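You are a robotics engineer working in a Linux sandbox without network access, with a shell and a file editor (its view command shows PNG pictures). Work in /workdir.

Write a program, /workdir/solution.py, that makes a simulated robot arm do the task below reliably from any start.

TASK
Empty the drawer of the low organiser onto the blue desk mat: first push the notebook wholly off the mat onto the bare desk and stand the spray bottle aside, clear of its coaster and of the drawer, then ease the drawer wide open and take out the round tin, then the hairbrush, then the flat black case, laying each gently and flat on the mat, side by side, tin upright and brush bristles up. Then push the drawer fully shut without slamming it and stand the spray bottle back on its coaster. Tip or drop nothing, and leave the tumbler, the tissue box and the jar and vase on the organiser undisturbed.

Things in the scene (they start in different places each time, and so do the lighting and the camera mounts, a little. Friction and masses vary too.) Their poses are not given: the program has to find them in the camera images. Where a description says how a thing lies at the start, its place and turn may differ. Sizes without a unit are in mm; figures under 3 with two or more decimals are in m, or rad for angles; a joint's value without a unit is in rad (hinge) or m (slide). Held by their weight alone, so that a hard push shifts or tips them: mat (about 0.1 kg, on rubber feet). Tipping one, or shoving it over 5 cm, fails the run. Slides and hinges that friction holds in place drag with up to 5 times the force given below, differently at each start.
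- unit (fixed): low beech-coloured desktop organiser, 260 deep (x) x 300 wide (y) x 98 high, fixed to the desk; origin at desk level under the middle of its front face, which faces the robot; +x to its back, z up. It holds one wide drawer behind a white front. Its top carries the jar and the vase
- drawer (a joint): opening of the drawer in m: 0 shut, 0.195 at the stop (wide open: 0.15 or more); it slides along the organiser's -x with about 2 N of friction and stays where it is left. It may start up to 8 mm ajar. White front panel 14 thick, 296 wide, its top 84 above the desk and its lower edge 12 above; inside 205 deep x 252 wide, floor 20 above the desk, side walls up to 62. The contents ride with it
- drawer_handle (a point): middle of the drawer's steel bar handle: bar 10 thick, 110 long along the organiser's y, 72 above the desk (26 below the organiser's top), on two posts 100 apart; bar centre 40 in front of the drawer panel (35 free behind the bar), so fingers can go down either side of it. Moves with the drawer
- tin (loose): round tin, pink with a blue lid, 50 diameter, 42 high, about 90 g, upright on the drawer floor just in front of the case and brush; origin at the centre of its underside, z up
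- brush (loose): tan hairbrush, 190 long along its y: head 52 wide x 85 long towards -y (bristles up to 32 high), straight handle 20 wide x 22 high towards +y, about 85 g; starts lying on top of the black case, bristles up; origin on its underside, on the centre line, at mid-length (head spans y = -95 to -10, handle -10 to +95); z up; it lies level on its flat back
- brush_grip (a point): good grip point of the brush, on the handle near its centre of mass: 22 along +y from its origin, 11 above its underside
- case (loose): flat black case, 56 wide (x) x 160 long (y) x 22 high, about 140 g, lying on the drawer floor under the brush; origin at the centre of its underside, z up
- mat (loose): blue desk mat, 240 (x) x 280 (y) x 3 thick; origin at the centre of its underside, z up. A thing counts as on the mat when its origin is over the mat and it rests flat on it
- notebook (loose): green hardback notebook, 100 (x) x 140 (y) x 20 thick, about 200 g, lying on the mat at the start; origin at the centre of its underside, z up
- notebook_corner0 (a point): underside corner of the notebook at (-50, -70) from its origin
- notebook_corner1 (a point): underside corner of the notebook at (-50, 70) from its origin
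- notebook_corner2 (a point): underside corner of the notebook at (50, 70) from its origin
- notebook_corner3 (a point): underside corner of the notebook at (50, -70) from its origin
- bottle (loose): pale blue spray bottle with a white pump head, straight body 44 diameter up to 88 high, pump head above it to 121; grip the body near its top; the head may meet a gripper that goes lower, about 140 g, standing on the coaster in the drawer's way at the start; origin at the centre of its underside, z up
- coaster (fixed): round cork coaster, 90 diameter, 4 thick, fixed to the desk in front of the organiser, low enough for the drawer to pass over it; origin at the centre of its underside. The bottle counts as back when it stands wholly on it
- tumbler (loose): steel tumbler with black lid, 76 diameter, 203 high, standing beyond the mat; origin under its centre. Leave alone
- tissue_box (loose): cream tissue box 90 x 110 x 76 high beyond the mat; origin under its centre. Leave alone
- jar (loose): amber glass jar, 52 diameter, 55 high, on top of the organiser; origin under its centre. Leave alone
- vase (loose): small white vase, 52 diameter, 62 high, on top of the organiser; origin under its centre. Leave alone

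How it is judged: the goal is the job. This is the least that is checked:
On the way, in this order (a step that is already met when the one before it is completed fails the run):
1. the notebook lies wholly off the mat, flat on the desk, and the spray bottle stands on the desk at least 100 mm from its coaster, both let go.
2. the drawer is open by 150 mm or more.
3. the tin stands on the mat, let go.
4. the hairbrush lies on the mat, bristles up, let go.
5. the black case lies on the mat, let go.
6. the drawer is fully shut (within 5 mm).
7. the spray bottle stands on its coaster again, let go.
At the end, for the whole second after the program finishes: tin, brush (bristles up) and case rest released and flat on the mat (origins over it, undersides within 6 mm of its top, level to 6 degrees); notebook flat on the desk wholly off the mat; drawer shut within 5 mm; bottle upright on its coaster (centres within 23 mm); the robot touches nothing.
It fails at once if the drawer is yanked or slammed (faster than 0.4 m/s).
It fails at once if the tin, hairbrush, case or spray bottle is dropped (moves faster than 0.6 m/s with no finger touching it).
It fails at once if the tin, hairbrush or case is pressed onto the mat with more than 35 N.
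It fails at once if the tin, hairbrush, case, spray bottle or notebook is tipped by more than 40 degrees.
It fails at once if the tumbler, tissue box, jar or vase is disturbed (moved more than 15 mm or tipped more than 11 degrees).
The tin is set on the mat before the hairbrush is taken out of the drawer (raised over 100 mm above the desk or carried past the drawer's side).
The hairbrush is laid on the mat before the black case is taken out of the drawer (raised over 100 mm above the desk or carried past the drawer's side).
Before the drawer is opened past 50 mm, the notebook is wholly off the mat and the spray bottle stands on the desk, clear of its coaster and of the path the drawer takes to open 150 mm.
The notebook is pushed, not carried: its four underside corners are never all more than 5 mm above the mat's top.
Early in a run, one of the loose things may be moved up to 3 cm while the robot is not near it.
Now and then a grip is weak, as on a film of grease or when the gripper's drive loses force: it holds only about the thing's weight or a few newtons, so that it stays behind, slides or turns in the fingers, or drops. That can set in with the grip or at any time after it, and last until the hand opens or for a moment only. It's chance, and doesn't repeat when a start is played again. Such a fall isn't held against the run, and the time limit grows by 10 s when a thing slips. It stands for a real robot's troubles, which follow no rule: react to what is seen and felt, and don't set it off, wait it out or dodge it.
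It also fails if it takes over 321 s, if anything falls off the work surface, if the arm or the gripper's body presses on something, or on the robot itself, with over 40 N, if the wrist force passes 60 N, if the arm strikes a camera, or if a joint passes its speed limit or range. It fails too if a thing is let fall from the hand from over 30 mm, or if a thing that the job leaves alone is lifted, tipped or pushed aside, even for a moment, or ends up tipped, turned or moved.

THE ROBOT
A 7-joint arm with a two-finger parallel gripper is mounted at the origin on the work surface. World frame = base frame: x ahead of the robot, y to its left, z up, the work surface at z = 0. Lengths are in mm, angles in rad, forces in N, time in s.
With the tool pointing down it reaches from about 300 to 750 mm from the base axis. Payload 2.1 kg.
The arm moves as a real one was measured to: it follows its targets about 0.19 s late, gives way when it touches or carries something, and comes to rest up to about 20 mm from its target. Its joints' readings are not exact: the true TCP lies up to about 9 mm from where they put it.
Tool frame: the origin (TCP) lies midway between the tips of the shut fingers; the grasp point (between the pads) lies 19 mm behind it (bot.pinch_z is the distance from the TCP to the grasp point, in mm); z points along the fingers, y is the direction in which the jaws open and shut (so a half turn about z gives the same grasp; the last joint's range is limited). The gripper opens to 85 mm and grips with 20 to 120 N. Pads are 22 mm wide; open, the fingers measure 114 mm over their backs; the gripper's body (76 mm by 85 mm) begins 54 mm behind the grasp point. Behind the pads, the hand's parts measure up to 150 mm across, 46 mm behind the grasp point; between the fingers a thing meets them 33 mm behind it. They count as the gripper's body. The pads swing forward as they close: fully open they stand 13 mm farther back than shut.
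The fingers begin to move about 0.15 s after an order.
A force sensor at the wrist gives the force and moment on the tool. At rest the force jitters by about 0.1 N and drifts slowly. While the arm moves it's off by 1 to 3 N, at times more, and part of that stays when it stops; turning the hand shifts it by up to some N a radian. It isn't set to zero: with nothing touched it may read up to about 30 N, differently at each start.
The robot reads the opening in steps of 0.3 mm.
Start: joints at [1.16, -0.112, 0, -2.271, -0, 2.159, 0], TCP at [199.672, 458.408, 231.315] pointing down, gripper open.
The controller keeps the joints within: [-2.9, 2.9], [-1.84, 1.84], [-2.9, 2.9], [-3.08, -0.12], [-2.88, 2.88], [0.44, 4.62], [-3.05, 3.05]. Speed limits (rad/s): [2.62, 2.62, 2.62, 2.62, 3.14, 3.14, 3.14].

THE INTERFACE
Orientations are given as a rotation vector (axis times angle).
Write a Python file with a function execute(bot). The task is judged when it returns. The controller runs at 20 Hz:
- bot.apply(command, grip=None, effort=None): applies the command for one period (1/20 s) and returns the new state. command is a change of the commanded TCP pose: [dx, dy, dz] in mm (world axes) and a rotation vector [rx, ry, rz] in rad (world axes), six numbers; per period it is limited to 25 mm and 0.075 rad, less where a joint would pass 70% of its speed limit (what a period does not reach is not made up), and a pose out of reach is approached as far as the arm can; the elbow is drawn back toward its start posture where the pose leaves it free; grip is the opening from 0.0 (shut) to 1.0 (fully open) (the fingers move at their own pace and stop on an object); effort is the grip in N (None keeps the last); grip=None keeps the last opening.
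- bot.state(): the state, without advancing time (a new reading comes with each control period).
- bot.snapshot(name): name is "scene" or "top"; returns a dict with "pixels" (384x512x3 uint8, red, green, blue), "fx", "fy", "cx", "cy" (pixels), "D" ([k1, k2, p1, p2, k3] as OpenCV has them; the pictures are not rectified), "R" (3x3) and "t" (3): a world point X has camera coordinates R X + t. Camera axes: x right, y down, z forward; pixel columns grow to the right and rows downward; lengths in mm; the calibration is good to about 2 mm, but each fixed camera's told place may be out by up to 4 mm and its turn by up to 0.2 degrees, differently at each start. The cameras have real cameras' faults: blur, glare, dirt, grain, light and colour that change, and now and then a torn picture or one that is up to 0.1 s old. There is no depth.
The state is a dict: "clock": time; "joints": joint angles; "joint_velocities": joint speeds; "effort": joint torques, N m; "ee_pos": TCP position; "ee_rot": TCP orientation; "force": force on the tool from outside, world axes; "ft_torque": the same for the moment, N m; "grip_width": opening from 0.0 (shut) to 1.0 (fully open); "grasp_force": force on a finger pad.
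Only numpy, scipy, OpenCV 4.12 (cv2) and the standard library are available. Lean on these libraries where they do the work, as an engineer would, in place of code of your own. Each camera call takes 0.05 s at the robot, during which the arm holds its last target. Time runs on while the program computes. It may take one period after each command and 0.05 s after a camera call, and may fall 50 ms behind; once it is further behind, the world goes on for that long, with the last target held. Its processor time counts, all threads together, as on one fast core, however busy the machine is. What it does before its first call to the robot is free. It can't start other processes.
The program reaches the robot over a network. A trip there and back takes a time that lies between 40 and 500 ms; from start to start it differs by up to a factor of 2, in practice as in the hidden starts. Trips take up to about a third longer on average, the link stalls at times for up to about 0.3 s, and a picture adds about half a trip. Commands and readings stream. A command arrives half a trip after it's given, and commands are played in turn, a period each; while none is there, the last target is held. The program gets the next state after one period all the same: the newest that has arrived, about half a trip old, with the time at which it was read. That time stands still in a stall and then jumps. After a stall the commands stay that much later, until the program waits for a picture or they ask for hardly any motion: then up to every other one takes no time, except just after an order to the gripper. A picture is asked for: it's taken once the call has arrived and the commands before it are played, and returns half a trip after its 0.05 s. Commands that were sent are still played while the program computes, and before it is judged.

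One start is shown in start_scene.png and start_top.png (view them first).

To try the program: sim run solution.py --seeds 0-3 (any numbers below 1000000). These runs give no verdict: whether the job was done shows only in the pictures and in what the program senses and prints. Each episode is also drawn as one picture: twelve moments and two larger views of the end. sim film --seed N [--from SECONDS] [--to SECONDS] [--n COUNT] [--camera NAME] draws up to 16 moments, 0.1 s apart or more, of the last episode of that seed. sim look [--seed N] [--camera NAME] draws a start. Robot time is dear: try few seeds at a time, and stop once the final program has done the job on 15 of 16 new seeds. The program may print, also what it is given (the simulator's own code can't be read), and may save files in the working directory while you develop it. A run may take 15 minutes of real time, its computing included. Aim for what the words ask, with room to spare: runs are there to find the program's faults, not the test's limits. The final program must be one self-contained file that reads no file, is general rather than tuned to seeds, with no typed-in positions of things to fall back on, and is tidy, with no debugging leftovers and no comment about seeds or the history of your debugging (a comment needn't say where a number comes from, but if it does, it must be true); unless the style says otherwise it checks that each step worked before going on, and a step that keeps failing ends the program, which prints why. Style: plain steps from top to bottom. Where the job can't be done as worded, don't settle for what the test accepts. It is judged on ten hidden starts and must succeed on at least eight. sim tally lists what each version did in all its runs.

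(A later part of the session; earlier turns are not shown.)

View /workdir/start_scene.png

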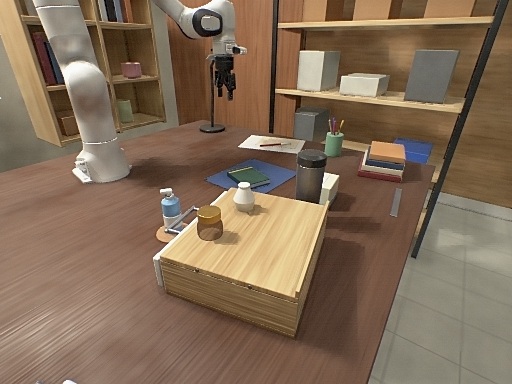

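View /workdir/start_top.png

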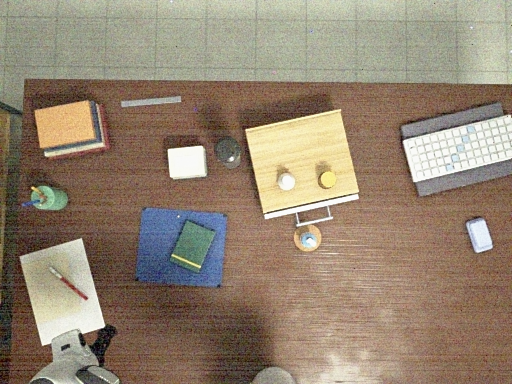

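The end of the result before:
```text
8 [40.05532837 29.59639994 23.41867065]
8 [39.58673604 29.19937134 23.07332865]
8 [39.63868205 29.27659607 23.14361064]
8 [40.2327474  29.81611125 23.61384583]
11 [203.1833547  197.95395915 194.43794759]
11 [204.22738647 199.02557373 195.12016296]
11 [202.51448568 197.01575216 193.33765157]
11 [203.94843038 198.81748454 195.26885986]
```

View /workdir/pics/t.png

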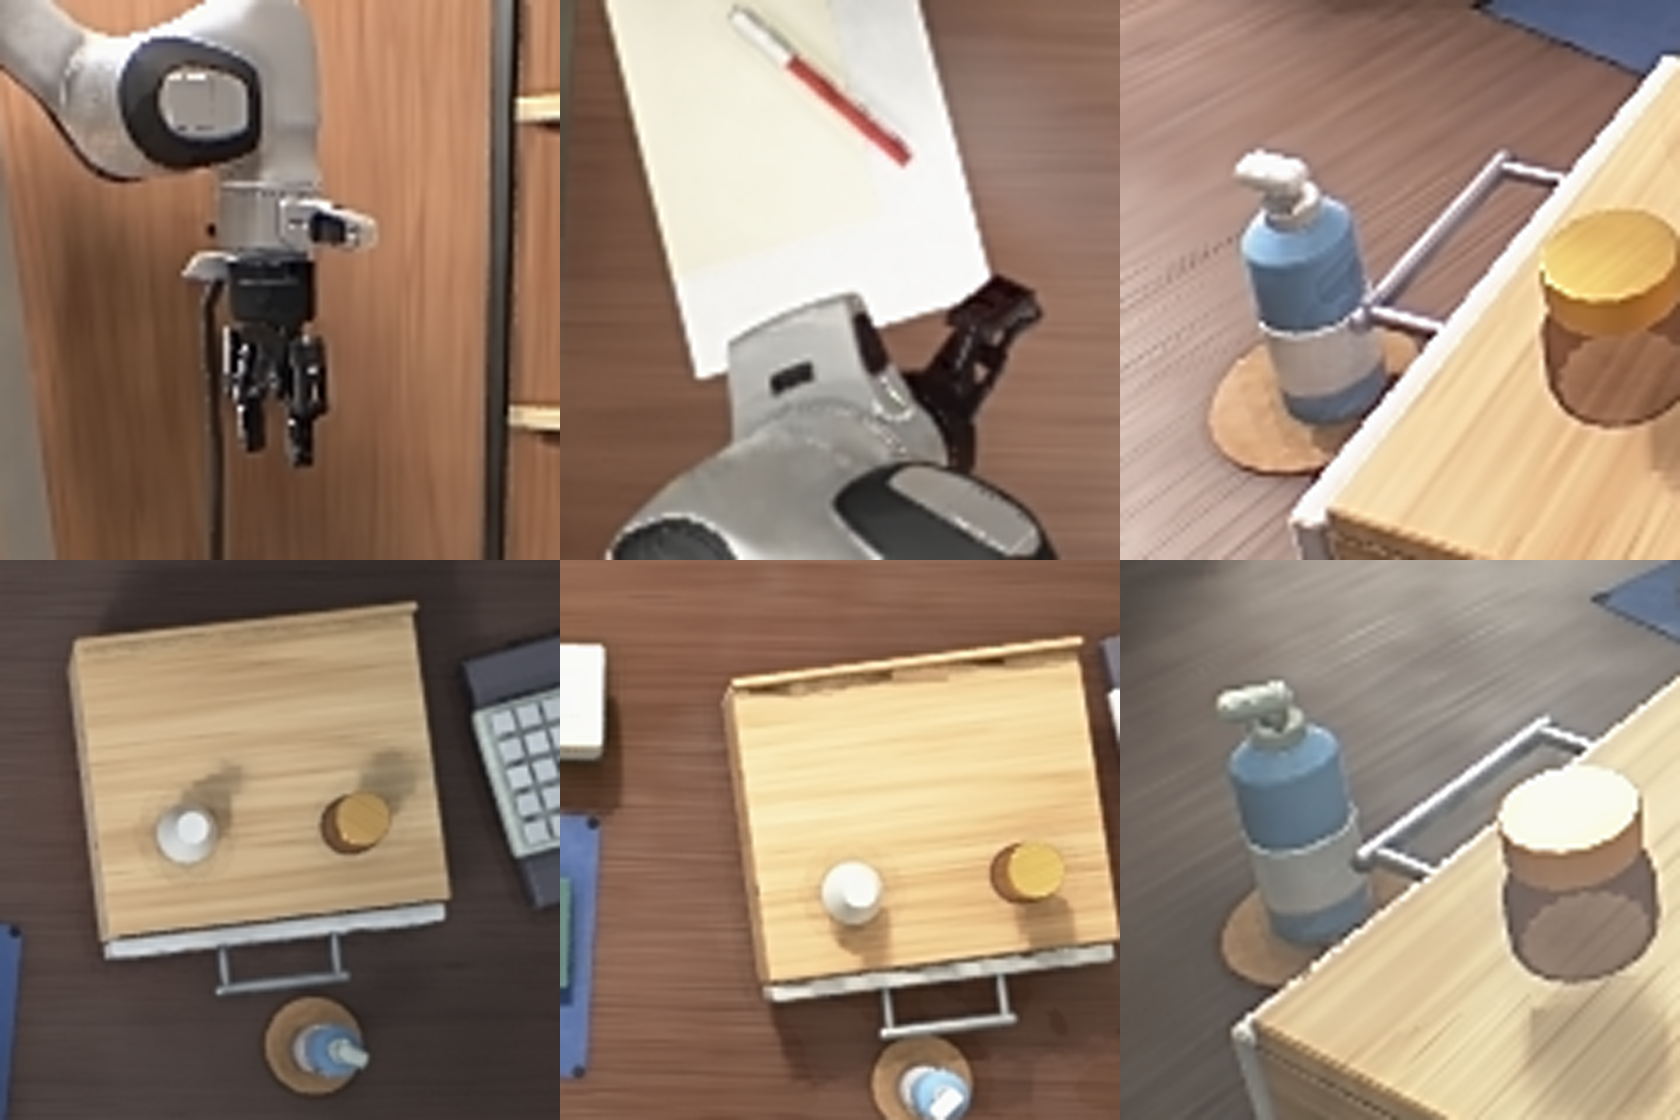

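```bash
cd /workdir; cat > probe.py <<'E'
import numpy as np, pickle
from scipy.spatial.transform import Rotation as Rot
def down(yaw): return Rot.from_euler('z',yaw)*Rot.from_euler('x',np.pi)
def execute(bot):
    s=bot.state(); cmd=[s['ee_pos'].copy(),Rot.from_rotvec(s['ee_rot'])]; log=[]; pics=[]
    def step(p,r,grip=None,tag=''):
        s=bot.apply(np.r_[p-cmd[0],(r*cmd[1].inv()).as_rotvec()],grip); cmd[:]=[p.copy(),r]
        log.append((tag,p.copy(),r.as_rotvec(),s)); return s
    def move(p,yaw,T,hold,grip=None,tag='',stop=None):
        p0,r0=cmd; d=(down(yaw)*r0.inv()).as_rotvec(); n=int(T*20); p=np.array(p,float)
        for i in range(1,n+1):
            u=i/n; u=u if stop else u*u*(3-2*u)
            s=step(p0+u*(p-p0),Rot.from_rotvec(u*d)*r0,grip,tag)
            if stop and stop(s): break
        for i in range(hold): s=step(*cmd,grip,tag)
        print(tag,np.round(cmd[0],1),np.round(s['ee_pos']-cmd[0],1),np.round((Rot.from_rotvec(s['ee_rot'])*cmd[1].inv()).as_rotvec(),3),np.round(s['force'],1),s['grip_width'])
        return s
    move([380,100,230],0,2.5,15,tag='a')
    move([330,-200,200],0,2,15,tag='b')
    move([330,-200,80],0,1.2,15,tag='c')
    pics.append((bot.snapshot('top'),bot.snapshot('scene'),bot.state()))
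    move([335,-200,80],0,.2,15,tag='x5')
    move([340,-200,80],0,.2,15,tag='x10')
    move([335,-200,80],0,.2,15,tag='x5')
    move([330,-200,80],0,.2,15,tag='x0')
    move([330,-195,80],0,.2,15,tag='y5')
    move([330,-190,80],0,.2,15,tag='y10')
    move([330,-200,80],0,.2,15,tag='y0')
    s=move([330,-200,50],1.3,1.5,15,0.,tag='rot')
    pics.append((bot.snapshot('top'),bot.snapshot('scene'),bot.state()))
    f0=s['force']
    move([330,-200,-40],1.3,4.5,15,tag='touch',stop=lambda s:s['force'][2]-f0[2]>6)
    move([330,-200,60],1.3,1,15,tag='up')
    move([380,-200,60],1.3,2.5,15,.5,tag='slow')
    pickle.dump((log,pics),open('/workdir/data/probe.pkl','wb'))
E
sim run probe.py --seeds 0; cat > v3.py <<'E'
import pickle,numpy as np,cv2
log,pics=pickle.load(open('data/probe.pkl','rb'))
np.set_printoptions(precision=1,suppress=True,linewidth=200)
for i,(t,p,r,s) in enumerate(log):
    if (t in('b','slow') and i%3==0) or t=='touch' and i%2==0 or t=='rot' and i%3==0: print(t,i,round(s['clock'],2),p,s['ee_pos']-p,s['force'],round(s['grip_width'],3),round(s['grasp_force'],1))
cv2.imwrite('pics/t.png',cv2.resize(np.vstack([np.hstack([a['pixels'],b['pixels']]) for a,b,_ in pics])[...,::-1],None,fx=1.6,fy=1.6,interpolation=cv2.INTER_CUBIC))
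E
python3 v3.py
```

View /workdir/pics/t.png

```text
seed 0: ran (27.77 s)
  peaks (forces smoothed over 0.04 s; joint_speed as a share of its limit): {'wrist_N': 13.01, 'joint_speed': 0.41}
  printed:
    a [380. 100. 230.] [ 1.2 -1.1 -1.3] [-0.006 -0.005  0.02 ] [  8.2  15.  -25.9] 0.9982435597189694
    b [ 330. -200.  200.] [-4.4  2.8 -0.7] [-0.002  0.01  -0.007] [  8.3  15.2 -25.9] 0.9982435597189694
    c [ 330. -200.   80.] [-2.1  0.9 -0.8] [-0.001  0.016 -0.006] [  8.4  15.1 -25.7] 0.9982435597189694
    x5 [ 335. -200.   80.] [-4.6  3.   0. ] [-0.     0.012 -0.006] [  8.3  15.1 -25.7] 0.9982435597189694
    x10 [ 340. -200.   80.] [-4.7  3.2  0.6] [-0.001  0.009 -0.006] [  8.2  15.  -25.7] 0.9982435597189694
    x5 [ 335. -200.   80.] [-1.   0.8  0.7] [-0.002  0.009 -0.007] [  8.2  15.  -25.8] 0.9982435597189694
    x0 [ 330. -200.   80.] [ 1.5 -0.7 -0.1] [-0.001  0.012 -0.006] [  8.5  15.1 -25.9] 0.9982435597189694
    y5 [ 330. -195.   80.] [ 1.5 -0.9 -1.5] [ 0.002  0.014 -0.001] [  8.4  15.  -25.8] 0.9982435597189694
    y10 [ 330. -190.   80.] [ 1.7 -1.2 -2.8] [0.005 0.017 0.005] [  8.3  14.9 -25.8] 0.9982435597189694
    y0 [ 330. -200.   80.] [-1.6  2.2 -2.6] [ 0.005  0.016 -0.007] [  8.3  15.2 -25.9] 0.9982435597189694
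    rot [ 330. -200.   50.] [-4.   0.2  1. ] [ 0.011  0.021 -0.009] [  7.8  15.4 -25.7] 0.0
    touch [ 330. -200.   -8.] [-4.9  4.   9.9] [ 0.011  0.015 -0.006] [  2.9  18.4 -14.3] -0.0
    up [ 330. -200.   60.] [ 6.2 -1.1 -4.2] [ 0.008 -0.005 -0.008] [  7.9  15.6 -25.8] 0.0
    slow [ 380. -200.   60.] [-2.4 -1.8 -1.2] [ 0.004 -0.012  0.015] [  7.7  15.4 -25.6] 0.4991217798594847
seed 0 drawn, picture: /workdir/pics/film_13_0.png
1 run
b 66 3.31 [379.6  97.8 229.8] [ 1.7  0.7 -0.8] [  8.4  15.  -25.9] 0.998 0.0
b 69 3.45 [377.9  87.1 228.7] [ 3.6 11.3  0.6] [  8.1  15.2 -25.8] 0.998 0.0
b 72 3.61 [374.8  68.8 226.9] [ 7.2 27.6  2.7] [  8.   15.7 -26.4] 0.998 0.0
b 75 3.76 [370.7  44.4 224.4] [12.4 43.9  4.4] [  8.5  15.6 -25.3] 0.998 0.0
b 78 3.9 [365.9  15.5 221.5] [16.8 58.   4. ] [  8.6  15.4 -26.4] 0.998 0.0
b 81 4.05 [360.6 -16.5 218.3] [19.5 66.4  3.6] [  8.6  15.5 -25.8] 0.998 0.0
b 84 4.2 [355. -50. 215.] [20.9 69.3  4.3] [  9.   14.6 -25.2] 0.998 0.0
b 87 4.36 [349.4 -83.5 211.7] [19.9 67.3  5.2] [  8.2  15.1 -26.4] 0.998 0.0
b 90 4.51 [ 344.1 -115.5  208.5] [17.8 65.   6. ] [  8.6  15.1 -26.2] 0.998 0.0
b 93 4.62 [ 339.3 -144.4  205.6] [16.3 67.7  6.9] [  8.9  14.5 -25.9] 0.998 0.0
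b 96 4.8 [ 335.2 -168.8  203.1] [10.6 55.5  6.9] [  7.9  14.5 -26.4] 0.998 0.0
b 99 4.96 [ 332.1 -187.1  201.3] [ 5.9 45.5  6.7] [  8.3  14.7 -25.3] 0.998 0.0
b 102 5.11 [ 330.4 -197.8  200.2] [ 1.4 34.6  4.3] [  7.3  14.7 -26.5] 0.998 0.0
b 105 5.26 [ 330. -200.  200.] [-2.4 19.5  1.7] [  8.2  14.2 -25.8] 0.998 0.0
b 108 5.4 [ 330. -200.  200.] [-4.4  8.   0.1] [  7.9  15.1 -26.3] 0.998 0.0
b 111 5.56 [ 330. -200.  200.] [-5.3  2.1 -1.1] [  8.3  14.8 -25.7] 0.998 0.0
b 114 5.71 [ 330. -200.  200.] [-4.9  2.2 -1.2] [  8.4  14.9 -25.7] 0.998 0.0
b 117 5.86 [ 330. -200.  200.] [-4.5  2.8 -0.9] [  8.3  15.2 -25.8] 0.998 0.0
rot 294 15.11 [ 330.  -200.    79.2] [-1.6  2.2 -1.8] [  8.3  15.1 -26.1] 0.998 0.0
rot 297 15.25 [ 330.  -200.    76.9] [-1.6  2.2  0.5] [  8.4  15.2 -26. ] 0.982 0.0
rot 300 15.41 [ 330.  -200.    73.5] [-1.4  2.1  3.9] [  8.3  14.8 -25.4] 0.735 0.0
rot 303 15.54 [ 330.  -200.    69.4] [-1.   1.9  8.1] [  8.1  14.9 -25.8] 0.499 0.0
rot 306 15.72 [ 330. -200.   65.] [-1.2  0.2 11.4] [  8.6  15.3 -25. ] 0.176 0.0
rot 309 15.86 [ 330.  -200.    60.6] [-2.  -1.4 12.6] [  8.5  15.5 -26. ] 0.0 0.0
rot 312 16.01 [ 330.  -200.    56.5] [-2.5 -1.7 11.8] [  7.6  15.4 -25. ] 0.0 0.0
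rot 315 16.17 [ 330.  -200.    53.1] [-2.8 -1.2  9.9] [  7.9  15.  -25.8] 0.0 0.0
rot 318 16.29 [ 330.  -200.    50.8] [-3.  -0.8  8.4] [  8.3  14.7 -25.7] 0.0 0.0
rot 321 16.4 [ 330. -200.   50.] [-3.3 -0.5  6.4] [  7.2  14.9 -25.5] 0.0 0.0
rot 324 16.62 [ 330. -200.   50.] [-3.8 -0.   2.3] [  7.7  15.3 -26. ] 0.0 0.0
rot 327 16.77 [ 330. -200.   50.] [-4.   0.2  1.1] [  7.6  15.5 -25.8] 0.0 0.0
rot 330 16.92 [ 330. -200.   50.] [-4.   0.2  1. ] [  7.9  15.4 -25.8] 0.0 0.0
rot 333 17.07 [ 330. -200.   50.] [-4.   0.2  1. ] [  7.9  15.3 -25.8] 0.0 0.0
rot 336 17.18 [ 330. -200.   50.] [-4.   0.2  1. ] [  7.8  15.4 -25.7] 0.0 0.0
touch 338 17.81 [ 330. -200.   48.] [-3.6  0.9  3. ] [  7.7  15.3 -26. ] 0.0 0.0
touch 340 17.91 [ 330. -200.   46.] [-3.6  0.9  5. ] [  7.6  15.3 -26. ] 0.0 0.0
touch 342 17.99 [ 330. -200.   44.] [-3.4  0.8  6.9] [  7.6  15.4 -25.8] 0.0 0.0
touch 344 18.09 [ 330. -200.   42.] [-2.9  0.9  8.2] [  7.6  15.3 -25.6] 0.0 0.0
touch 346 18.2 [ 330. -200.   40.] [-2.5  1.2  8.6] [  7.6  15.1 -26. ] 0.0 0.0
touch 348 18.3 [ 330. -200.   38.] [-2.3  1.6  8.5] [  8.2  15.3 -25.6] 0.0 0.0
touch 350 18.38 [ 330. -200.   36.] [-2.2  1.9  8.8] [  7.9  15.5 -25.4] 0.0 0.0
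touch 352 18.51 [ 330. -200.   34.] [-2.3  2.2  7.8] [  7.7  15.5 -25.6] 0.0 0.0
touch 354 18.59 [ 330. -200.   32.] [-2.4  2.3  8. ] [  7.6  15.6 -25.5] 0.0 0.0
touch 356 18.71 [ 330. -200.   30.] [-2.6  2.3  8.1] [  7.8  15.6 -25.6] 0.0 0.0
touch 358 18.8 [ 330. -200.   28.] [-2.6  2.3  8.8] [  7.7  15.8 -25.7] 0.0 0.0
touch 360 18.91 [ 330. -200.   26.] [-2.5  2.3  9. ] [  8.1  15.4 -25.7] 0.0 0.0
touch 362 19.0 [ 330. -200.   24.] [-2.5  2.3  9.4] [  7.7  15.  -25.8] 0.0 0.0
touch 364 19.09 [ 330. -200.   22.] [-2.6  2.4  9.5] [  7.8  15.2 -25.9] 0.0 0.0
touch 366 19.18 [ 330. -200.   20.] [-2.7  2.4  9.6] [  7.5  15.4 -25.4] 0.0 0.0
touch 368 19.3 [ 330. -200.   18.] [-2.8  2.6  9.2] [  7.5  15.5 -25.7] 0.0 0.0
touch 370 19.41 [ 330. -200.   16.] [-3.   2.7  9. ] [  7.7  15.4 -26. ] 0.0 0.0
touch 372 19.51 [ 330. -200.   14.] [-3.1  2.8  9. ] [  7.9  15.4 -25.6] 0.0 0.0
touch 374 19.61 [ 330. -200.   12.] [-3.3  2.9  9. ] [  8.   15.8 -25.9] 0.0 0.0
touch 376 19.7 [ 330. -200.   10.] [-3.4  3.   9.2] [  7.9  15.4 -25.8] 0.0 0.0
touch 378 19.81 [ 330. -200.    8.] [-3.6  3.1  9. ] [  7.9  15.4 -25.8] 0.0 0.0
touch 380 19.89 [ 330. -200.    6.] [-3.7  3.2  9.4] [  7.5  15.4 -25.7] 0.0 0.0
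touch 382 20.0 [ 330. -200.    4.] [-3.9  3.3  9.2] [  7.9  15.6 -25.7] 0.0 0.0
touch 384 20.1 [ 330. -200.    2.] [-4.1  3.5  9.2] [  7.9  15.3 -25.7] 0.0 0.0
touch 386 20.21 [ 330. -200.    0.] [-4.3  3.6  9.1] [  7.6  15.5 -25.6] 0.0 0.0
touch 388 20.3 [ 330. -200.   -2.] [-4.5  3.7  9.3] [  7.8  15.5 -25.7] 0.0 0.0
touch 390 20.39 [ 330. -200.   -4.] [-4.7  3.9  9.4] [  7.8  15.5 -25.5] 0.0 0.0
touch 392 20.51 [ 330. -200.   -6.] [-5.   4.1  9.1] [  7.8  15.4 -25.8] 0.0 0.0
touch 394 20.6 [ 330. -200.   -8.] [-4.9  4.1  9.8] [  1.9  18.3 -10.5] -0.0 7.6
touch 396 20.71 [ 330. -200.   -8.] [-4.8  4.   9.9] [  3.   18.3 -15.8] -0.0 5.0
touch 398 20.8 [ 330. -200.   -8.] [-4.8  4.   9.9] [  3.1  18.3 -15.5] -0.0 5.1
touch 400 20.9 [ 330. -200.   -8.] [-4.9  4.   9.9] [  3.   18.4 -14.6] -0.0 5.6
touch 402 21.0 [ 330. -200.   -8.] [-4.9  4.   9.9] [  2.8  18.4 -14.5] -0.0 5.6
touch 404 21.11 [ 330. -200.   -8.] [-4.9  4.   9.9] [  2.9  18.3 -14.3] -0.0 5.6
touch 406 21.19 [ 330. -200.   -8.] [-4.9  4.   9.9] [  2.9  18.3 -14.3] -0.0 5.7
touch 408 21.29 [ 330. -200.   -8.] [-4.9  4.   9.9] [  3.   18.4 -14.3] -0.0 5.7
slow 447 23.26 [ 330.5 -200.    60. ] [ 5.7 -1.1 -4.2] [  7.9  15.6 -25.8] 0.0 0.0
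slow 450 23.38 [ 332. -200.   60.] [ 4.2 -1.1 -4.2] [  7.9  15.5 -25.9] 0.028 0.0
slow 453 23.54 [ 334.3 -200.    60. ] [ 2.  -0.9 -4.2] [  7.8  15.7 -25.6] 0.303 0.0
slow 456 23.71 [ 337.3 -200.    60. ] [-0.6 -0.3 -4.2] [  7.6  15.4 -25.7] 0.499 0.0
slow 459 23.83 [ 340.8 -200.    60. ] [-3.8  0.3 -4.2] [  8.   15.4 -25.8] 0.499 0.0
slow 462 23.98 [ 344.8 -200.    60. ] [-7.1  1.2 -4.2] [  7.7  15.4 -25.9] 0.499 0.0
slow 465 24.06 [ 349.1 -200.    60. ] [-10.5   1.3  -3.8] [  7.6  15.6 -26.3] 0.499 0.0
slow 468 24.28 [ 353.5 -200.    60. ] [-10.5   0.9  -1.5] [  8.2  15.6 -25.5] 0.499 0.0
slow 471 24.45 [ 358. -200.   60.] [-13.1   0.6  -0.6] [  7.6  15.3 -25.6] 0.499 0.0
slow 474 24.61 [ 362.4 -200.    60. ] [-15.8   0.3  -0.5] [  7.8  15.6 -25.5] 0.499 0.0
slow 477 24.76 [ 366.6 -200.    60. ] [-16.4  -0.1  -0.2] [  7.2  15.5 -26. ] 0.499 0.0
slow 480 24.91 [ 370.4 -200.    60. ] [-16.   -0.7  -0.1] [  7.5  15.7 -25.8] 0.499 0.0
slow 483 25.06 [ 373.8 -200.    60. ] [-15.1  -1.2  -0.2] [  7.9  15.5 -25.8] 0.499 0.0
slow 486 25.2 [ 376.6 -200.    60. ] [-14.   -1.6  -0.4] [  7.8  15.4 -25.7] 0.499 0.0
slow 489 25.33 [ 378.6 -200.    60. ] [-12.6  -1.9  -0.5] [  7.4  15.4 -25.8] 0.499 0.0
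slow 492 25.51 [ 379.8 -200.    60. ] [-9.6 -1.9 -0.6] [  7.9  15.2 -25.7] 0.499 0.0
slow 495 25.66 [ 380. -200.   60.] [-6.8 -1.9 -0.7] [  7.6  15.7 -25.8] 0.499 0.0
slow 498 25.78 [ 380. -200.   60.] [-4.9 -1.9 -0.8] [  7.8  15.7 -25.6] 0.499 0.0
slow 501 25.78 [ 380. -200.   60.] [-4.9 -1.9 -0.8] [  7.8  15.7 -25.6] 0.499 0.0
slow 504 26.1 [ 380. -200.   60.] [-2.6 -2.  -1.1] [  7.8  15.4 -25.4] 0.499 0.0
slow 507 26.25 [ 380. -200.   60.] [-2.5 -1.9 -1.2] [  7.8  15.5 -25.6] 0.499 0.0
```

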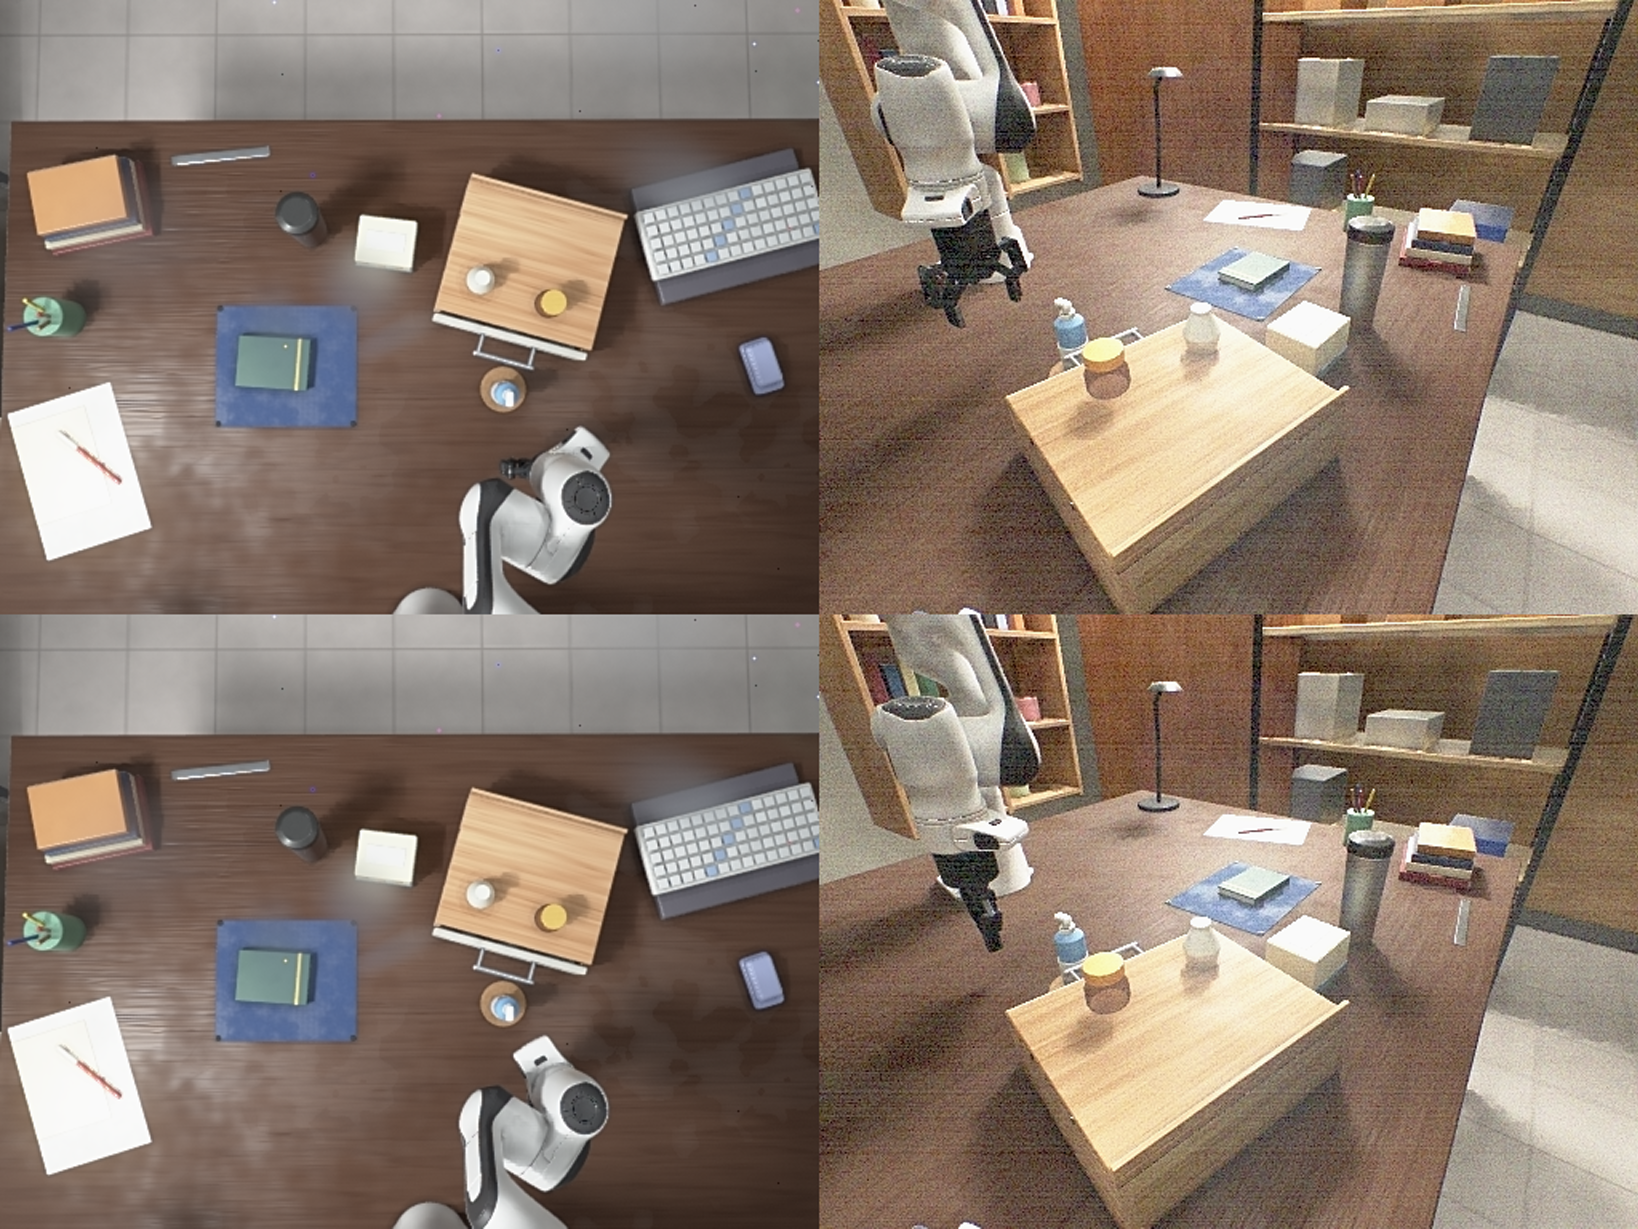

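```bash
cd /workdir; cat > vis.py <<'E'
import cv2
import numpy as np
from scipy.optimize import minimize

BLUE, GREEN, WOOD = (-1, 0, 1), (-.5, 1, -.5), (.8, .6, -.9)
LIGHT, DARK = (.2, .4, .2), (-.3, -.3, -.2)
CORK=(1,.3,-1)

def turn(yaw):
    c, s = np.cos(yaw), np.sin(yaw)
    return np.array([[c, -s], [s, c]])

class View:
    def __init__(self, shots, shift=(0,0)):
        cam = shots[0]
        image = np.median([s["pixels"] for s in shots], axis=0).astype(np.float32)
        K = np.array([[cam["fx"], 0, cam["cx"]], [0, cam["fy"], cam["cy"]], [0, 0, 1]])
        self.image = cv2.GaussianBlur(cv2.undistort(image, K, np.asarray(cam["D"], float)), (0, 0), 0.6)
        R = np.asarray(cam["R"])
        self.eye = -R.T @ cam["t"] + [*shift, 0]
        self.P = K @ np.c_[R, -R @ self.eye]
        self.grain = 1 + 0.05 * np.median(image)

    def colours(self, points, poses):
        c, s = np.cos(poses[:, 2:]), np.sin(poses[:, 2:])
        P=self.P
        M = np.stack([c*P[:,0]+s*P[:,1], c*P[:,1]-s*P[:,0], np.broadcast_to(P[:,2],(len(poses),3)), poses[:,:2]@P[:,:2].T+P[:,3]],-1).astype(np.float32)
        q = M @ np.c_[points, np.ones(len(points))].T.astype(np.float32)
        return cv2.remap(self.image, q[:,0]/q[:,2], q[:,1]/q[:,2], cv2.INTER_LINEAR, borderMode=cv2.BORDER_REPLICATE)

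    def contrast(self, edges, poses, gap):
        p, n, w = edges[:, :3], edges[:, 3:6], edges[:, 6:].astype(np.float32)
        step = np.einsum('nmc,mc->nm',self.colours(p - gap*n, poses) - self.colours(p + gap*n, poses), w) / self.grain
        return step

def line(a, b, out, colour, n=10):
    return np.c_[np.linspace(a, b, n), np.tile([*out, *colour], (n, 1))]

def rectangle(sx, sy, z, colour, centre=(0,0), n=10):
    x, y = sx/2, sy/2
    e= np.vstack([line((k*x, -.9*y, z), (k*x, .9*y, z), (k,0,0), colour, n) for k in (-1,1)] +
                     [line((-.9*x, k*y, z), (.9*x, k*y, z), (0,k,0), colour, n) for k in (-1,1)])
    e[:,:2]+=centre
    return e

def circle(r, z, colour, n=28):
    a = np.linspace(0, 2*np.pi, n, endpoint=False)
    out = np.c_[np.cos(a), np.sin(a), 0*a]
    return np.c_[r*out + [0,0,z], out, np.tile(colour, (n,1))]
E
cat > t1.py <<'E'
from vis import *
import pickle,time,sys
np.set_printoptions(precision=2,suppress=True,linewidth=200)
def score(views,model,poses,gap,coarse=False,round_=False):
    poses=np.atleast_2d(poses).astype(float); tot=0
    for v in views:
        if round_:
            poses=np.c_[poses[:,:2],np.arctan2(poses[:,1]-v.eye[1],poses[:,0]-v.eye[0])]
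        s=v.contrast(model,poses,gap)
        tot=tot+(np.tanh(s) if coarse else np.arcsinh(s)).mean(1)
    return tot/len(views)
def grid(c,span,step):
    return np.stack(np.meshgrid(*[np.arange(-np.ceil(s/d),np.ceil(s/d)+1)*d+x for x,s,d in zip(c,span,step)],indexing='ij'),-1).reshape(-1,3)
def refine(views,model,p,round_=False,gaps=(4,2)):
    r=np.abs(model[:,:2]).max(); sc=np.array([1,1,1/r])
    for gap in gaps:
        for it in range(6):
            g=grid(p,sc*gap*[1,1,not round_],sc*gap/2); s=score(views,model,g,gap,False,round_); q=g[s.argmax()]
            if np.allclose(q,p):break
            p=q
    g=grid(p,sc*[1,1,not round_],sc/3); s=score(views,model,g,gap,False,round_); 
    return g[s.argmax()],s.max()
def find(views,model,c,span,step,round_=False):
    r=np.abs(model[:,:2]).max()
    g=grid(c,span,(step,step,step/r)); s=np.concatenate([score(views,model,g[i:i+8000],step*.7,True,round_) for i in range(0,len(g),8000)])
    res=[]
    for k in range(4):
        i=s.argmax(); res.append(refine(views,model,g[i],round_)); s[np.linalg.norm((g-g[i])*[1,1,r],axis=1)<2.5*step]=-9
    return max(res,key=lambda a:score(views,model,a[0],3,True,round_)[0])
def draw(v,model,p,im,k=3,col=(0,0,255),round_=False):
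    if round_: p=[p[0],p[1],np.arctan2(p[1]-v.eye[1],p[0]-v.eye[0])]
    P=np.c_[model[:,:2]@turn(p[2]).T+p[:2],model[:,2],np.ones(len(model))]@v.P.T
    for u in P[:,:2]/P[:,2:]: cv2.circle(im,tuple(np.round(((u+.5)*k-.5)*16).astype(int)),18,col,-1,cv2.LINE_AA,4)
MAT=rectangle(240,280,3,BLUE,n=14); NB=rectangle(100,140,23,GREEN)
UNIT=np.vstack([rectangle(260,300,98,WOOD,(130,0),14)])
COAST=circle(45,4,CORK)
BOT=np.vstack([line((0,k*22,52),(0,k*22,88),(0,k,0),BLUE,8) for k in(-1,1)]+[circle(22,88,BLUE,20)[np.r_[0:5,16:20]]])
if __name__=='__main__':
  out=[]
  for i in range(12):
    d=pickle.load(open(f'data/s{i}.pkl','rb')); V=[View(d['top'][:3]),View(d['scene'])]
    ims=[cv2.resize(np.clip(v.image*min(3,max(1,100/np.median(v.image))),0,255).astype('u1')[...,::-1],None,fx=3,fy=3,interpolation=cv2.INTER_CUBIC) for v in V]
    def go(n,m,c,span,step,r=False):
        t=time.process_time(); p,s=find(V,m,c,span,step,r); t=time.process_time()-t
        a=[refine([v],m,p,r) for v in V]
        print(i,n,p,'%.2f'%s,score(V[:1],m,p,3,True,r),score(V[1:],m,p,3,True,r),'t%.2f'%t,a[0][0]-p,a[1][0]-p)
        for v,im,b in zip(V,ims,a): draw(v,m,b[0],im,round_=r)
        return p
    m=go('mat',MAT,(500,100,0),(250,450,.5),16)
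    go('nb',NB,(*m[:2],0),(120,120,np.pi/2),10)
    u=go('unit',UNIT,(550,-100,0),(250,450,.6),16)
    c=go('coaster',COAST,(*(u[:2]+turn(u[2])@[-120,0]),0),(100,120,0),5,True)
    go('bottle',BOT,(*c[:2],0),(60,60,0),4,True)
    out.append(np.hstack([ims[0][230:900,450:1300],ims[1][480:1150,250:1150]]))
  for k in range(4): cv2.imwrite(f'pics/t{k}.png',np.vstack(out[3*k:3*k+3]))
E
python3 t1.py | sort -s -k2,2
```

View /workdir/pics/t3.png

```text
0 bottle [ 452.7  -143.93    0.  ] 2.06 [1.] [0.97] t0.03 [1.67 2.   0.  ] [-6.    1.33  0.  ]
1 bottle [ 492.72 -254.68    0.  ] 1.95 [1.] [0.9] t0.04 [1.33 4.33 0.  ] [ 5.67 -4.33  0.  ]
2 bottle [ 550.11 -158.44    0.  ] 2.21 [1.] [0.97] t0.04 [0.67 2.   0.  ] [-5.33  3.33  0.  ]
3 bottle [ 514.06 -276.69    0.  ] 2.11 [0.97] [0.94] t0.03 [-1.   -4.67  0.  ] [-3.33  2.33  0.  ]
4 bottle [ 565.82 -250.51    0.  ] 2.11 [1.] [0.83] t0.04 [ 0. -1.  0.] [-7.33  4.33  0.  ]
5 bottle [ 475.27 -202.4     0.  ] 2.17 [0.99] [0.97] t0.03 [ 0.   -0.67  0.  ] [ 2.   -0.67  0.  ]
6 bottle [ 426.99 -150.76    0.  ] 2.01 [1.] [0.99] t0.03 [-1.67 -3.    0.  ] [-0.67  1.33  0.  ]
7 bottle [ 439.32 -248.78    0.  ] 2.15 [1.] [0.99] t0.04 [-1. -2.  0.] [-1.33  2.33  0.  ]
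8 bottle [ 512.33 -150.97    0.  ] 2.33 [1.] [0.9] t0.04 [-1.   -3.33  0.  ] [ 7.   -3.33  0.  ]
9 bottle [ 576.32 -205.01    0.  ] 1.75 [0.99] [0.89] t0.03 [0.67 1.33 0.  ] [-6.33  3.67  0.  ]
10 bottle [ 486.02 -205.2     0.  ] 2.11 [1.] [0.95] t0.02 [-1. -2.  0.] [-0.67  0.67  0.  ]
11 bottle [ 486.12 -196.15    0.  ] 1.21 [0.4] [0.94] t0.03 [-0.33 -1.33  0.  ] [ 4.33 -2.67  0.  ]
0 coaster [ 459.03 -146.6     0.  ] 0.96 [1.] [0.02] t0.05 [0.   0.33 0.  ] [ -6.   -10.67   0.  ]
1 coaster [ 498.72 -254.68    0.  ] 0.92 [0.8] [0.36] t0.05 [-1.33  4.67  0.  ] [ 4.   -1.33  0.  ]
2 coaster [ 550.45 -163.44    0.  ] 1.38 [1.] [0.33] t0.05 [0.67 0.33 0.  ] [-5.33  0.67  0.  ]
3 coaster [ 505.4  -276.02    0.  ] 1.02 [0.66] [0.34] t0.03 [-0.67 -2.33  0.  ] [-0.67  0.33  0.  ]
4 coaster [ 560.15 -256.18    0.  ] 1.13 [0.61] [0.54] t0.04 [ 0.33 -1.    0.  ] [0.   0.67 0.  ]
5 coaster [ 480.27 -207.73    0.  ] 1.52 [0.99] [0.38] t0.03 [-0.33  1.33  0.  ] [ 0.33 -1.33  0.  ]
6 coaster [ 470.32 -133.09    0.  ] 0.55 [0.3] [0.61] t0.03 [1.33 9.   0.  ] [-4. -1.  0.]
7 coaster [ 443.66 -250.45    0.  ] 0.78 [0.63] [0.31] t0.05 [-0.33 -1.33  0.  ] [-1.  2.  0.]
8 coaster [533.   -99.31   0.  ] 0.68 [0.13] [0.85] t0.05 [ 0.67 -9.67  0.  ] [0.   1.67 0.  ]
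9 coaster [ 570.32 -210.34    0.  ] 0.88 [0.86] [0.31] t0.03 [2.67 1.33 0.  ] [-3.67  0.67  0.  ]
10 coaster [ 479.69 -205.54    0.  ] 1.45 [0.82] [0.5] t0.03 [-1.33 -1.67  0.  ] [3.   0.67 0.  ]
11 coaster [ 489.12 -197.48    0.  ] 0.43 [0.29] [0.31] t0.03 [-2.33  1.    0.  ] [0.67 0.   0.  ]
0 mat [505.   285.67  -0.  ] 1.51 [1.] [0.91] t2.27 [ 3.33 -0.67 -0.  ] [-6.67  3.33  0.01]
1 mat [510.   168.67  -0.11] 1.42 [1.] [0.77] t1.07 [-1.    1.33  0.  ] [  2.67 -10.33  -0.01]
2 mat [548.33 283.33   0.  ] 1.82 [1.] [0.97] t0.40 [ 2.  0. -0.] [-5.    0.    0.02]
3 mat [554.   117.    -0.05] 1.73 [1.] [0.76] t0.48 [ 0.67 -0.33  0.  ] [-0.67 -3.67  0.01]
4 mat [476. 160.  -0.] 1.64 [1.] [0.91] t0.46 [ 1. -1. -0.] [-3.    2.67 -0.01]
5 mat [515.   130.67   0.07] 1.64 [1.] [0.63] t0.66 [0.33 0.   0.  ] [-1.33 -3.67 -0.01]
6 mat [595.67 168.67   0.12] 1.55 [1.] [0.63] t1.14 [ 0.   -0.33 -0.  ] [0.33 3.33 0.03]
7 mat [565.   191.    -0.02] 1.92 [1.] [0.99] t0.41 [-0.33 -0.67 -0.  ] [1.33 4.   0.  ]
8 mat [400.67 211.33  -0.01] 1.80 [1.] [0.9] t0.62 [-1.67  0.33  0.  ] [ 7.67 -6.67 -0.02]
9 mat [590.33 203.    -0.09] 1.43 [1.] [0.69] t0.83 [ 2.67 -0.33  0.  ] [-9.    4.33  0.05]
10 mat [500.33 254.    -0.09] 1.40 [1.] [0.54] t0.82 [ 0.33 -1.   -0.  ] [-0.33  3.33  0.05]
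11 mat [513.   114.67   0.05] 1.18 [0.84] [0.81] t0.38 [-1.33  0.67 -0.  ] [-0.33 -5.67 -0.03]
0 nb [514.67 308.67  -0.06] 0.59 [0.9] [0.33] t0.19 [ 0.33 -1.   -0.01] [-7.67  8.33  0.01]
1 nb [482.67 137.67   0.03] 0.60 [0.92] [0.34] t0.22 [-0.67  0.67 -0.01] [ 5.67 -8.67  0.02]
2 nb [519.67 230.67   0.15] 0.91 [0.97] [0.73] t0.16 [ 1.33 -0.67  0.01] [-5.67  2.    0.03]
3 nb [530.   114.33  -0.23] 0.92 [0.97] [0.79] t0.25 [ 0.33 -0.67  0.  ] [-0.33  0.67  0.01]
4 nb [470.67 183.67   1.66] 0.65 [0.9] [0.55] t0.20 [ 0.67 -0.67 -0.01] [-2.    3.33 -0.01]
5 nb [462.67 138.33   0.15] 0.89 [0.97] [0.67] t0.23 [ 0.33  0.67 -0.01] [ 0.33 -2.    0.  ]
6 nb [608.67 157.67  -0.02] 0.72 [0.94] [0.54] t0.26 [-0.67 -0.67  0.  ] [-1.  4. -0.]
7 nb [571.33 143.     0.01] 0.86 [0.97] [0.68] t0.27 [ 0.33 -0.67  0.  ] [ 1.33  2.67 -0.01]
8 nb [446.   260.67   0.14] 0.85 [0.98] [0.61] t0.23 [-1.67  0.33  0.  ] [ 6.33 -4.67  0.  ]
9 nb [596.67 193.67  -1.62] 0.65 [0.87] [0.54] t0.21 [2.67 0.   0.  ] [-7.33  2.33  0.01]
10 nb [482.67 243.     0.68] 0.74 [0.93] [0.59] t0.22 [-1.   -0.33  0.  ] [-0.33  3.33  0.01]
11 nb [500.33 105.     0.53] 0.60 [0.59] [0.75] t0.18 [-1.33  0.    0.01] [ 2.67 -4.33  0.02]
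0 unit [ 552.33 -148.67   -0.27] 1.55 [0.87] [0.7] t2.79 [ 1.  3. -0.] [10.67 -3.67 -0.  ]
1 unit [ 611.67 -211.      0.08] 1.98 [0.71] [0.96] t1.51 [0.   8.   0.01] [ 0.33 -3.    0.01]
2 unit [ 666.67 -154.67   -0.04] 1.95 [1.] [0.74] t0.65 [-0.33  1.67  0.  ] [-13.67  -1.     0.01]
3 unit [ 621.33 -271.33    0.25] 2.03 [0.96] [0.96] t0.56 [ 0.33 -0.67 -0.  ] [-3.67  1.33 -0.  ]
4 unit [ 655.   -188.67    0.27] 2.38 [1.] [0.99] t0.68 [-1.   -0.67 -0.  ] [1.   0.67 0.  ]
5 unit [ 598.67 -203.67    0.22] 2.15 [0.88] [0.95] t1.17 [ 0.67  2.67 -0.  ] [-0.67 -1.    0.  ]
6 unit [ 555.67 -180.67    0.07] 2.22 [1.] [0.94] t1.03 [ 1.   -0.33 -0.01] [-4.67  1.67 -0.01]
7 unit [ 554.67 -248.33    0.15] 2.19 [1.] [0.83] t1.38 [ 2.   -0.67  0.  ] [-3.    1.67 -0.01]
8 unit [ 632.   -163.67    0.  ] 2.07 [1.] [0.57] t3.16 [0.33 1.33 0.  ] [ 0. -1.  0.]
9 unit [ 677.67 -170.67    0.13] 1.36 [0.71] [0.91] t1.21 [ 4.67 -1.   -0.  ] [-4.67 -1.    0.  ]
10 unit [ 573.   -133.      0.33] 2.37 [1.] [0.93] t1.00 [-1.    2.67 -0.02] [-2.33  2.67 -0.02]
11 unit [ 609.   -214.67    0.19] 1.51 [0.14] [0.96] t3.15 [ 4.    3.33 -0.  ] [-0.33  0.   -0.  ]
```

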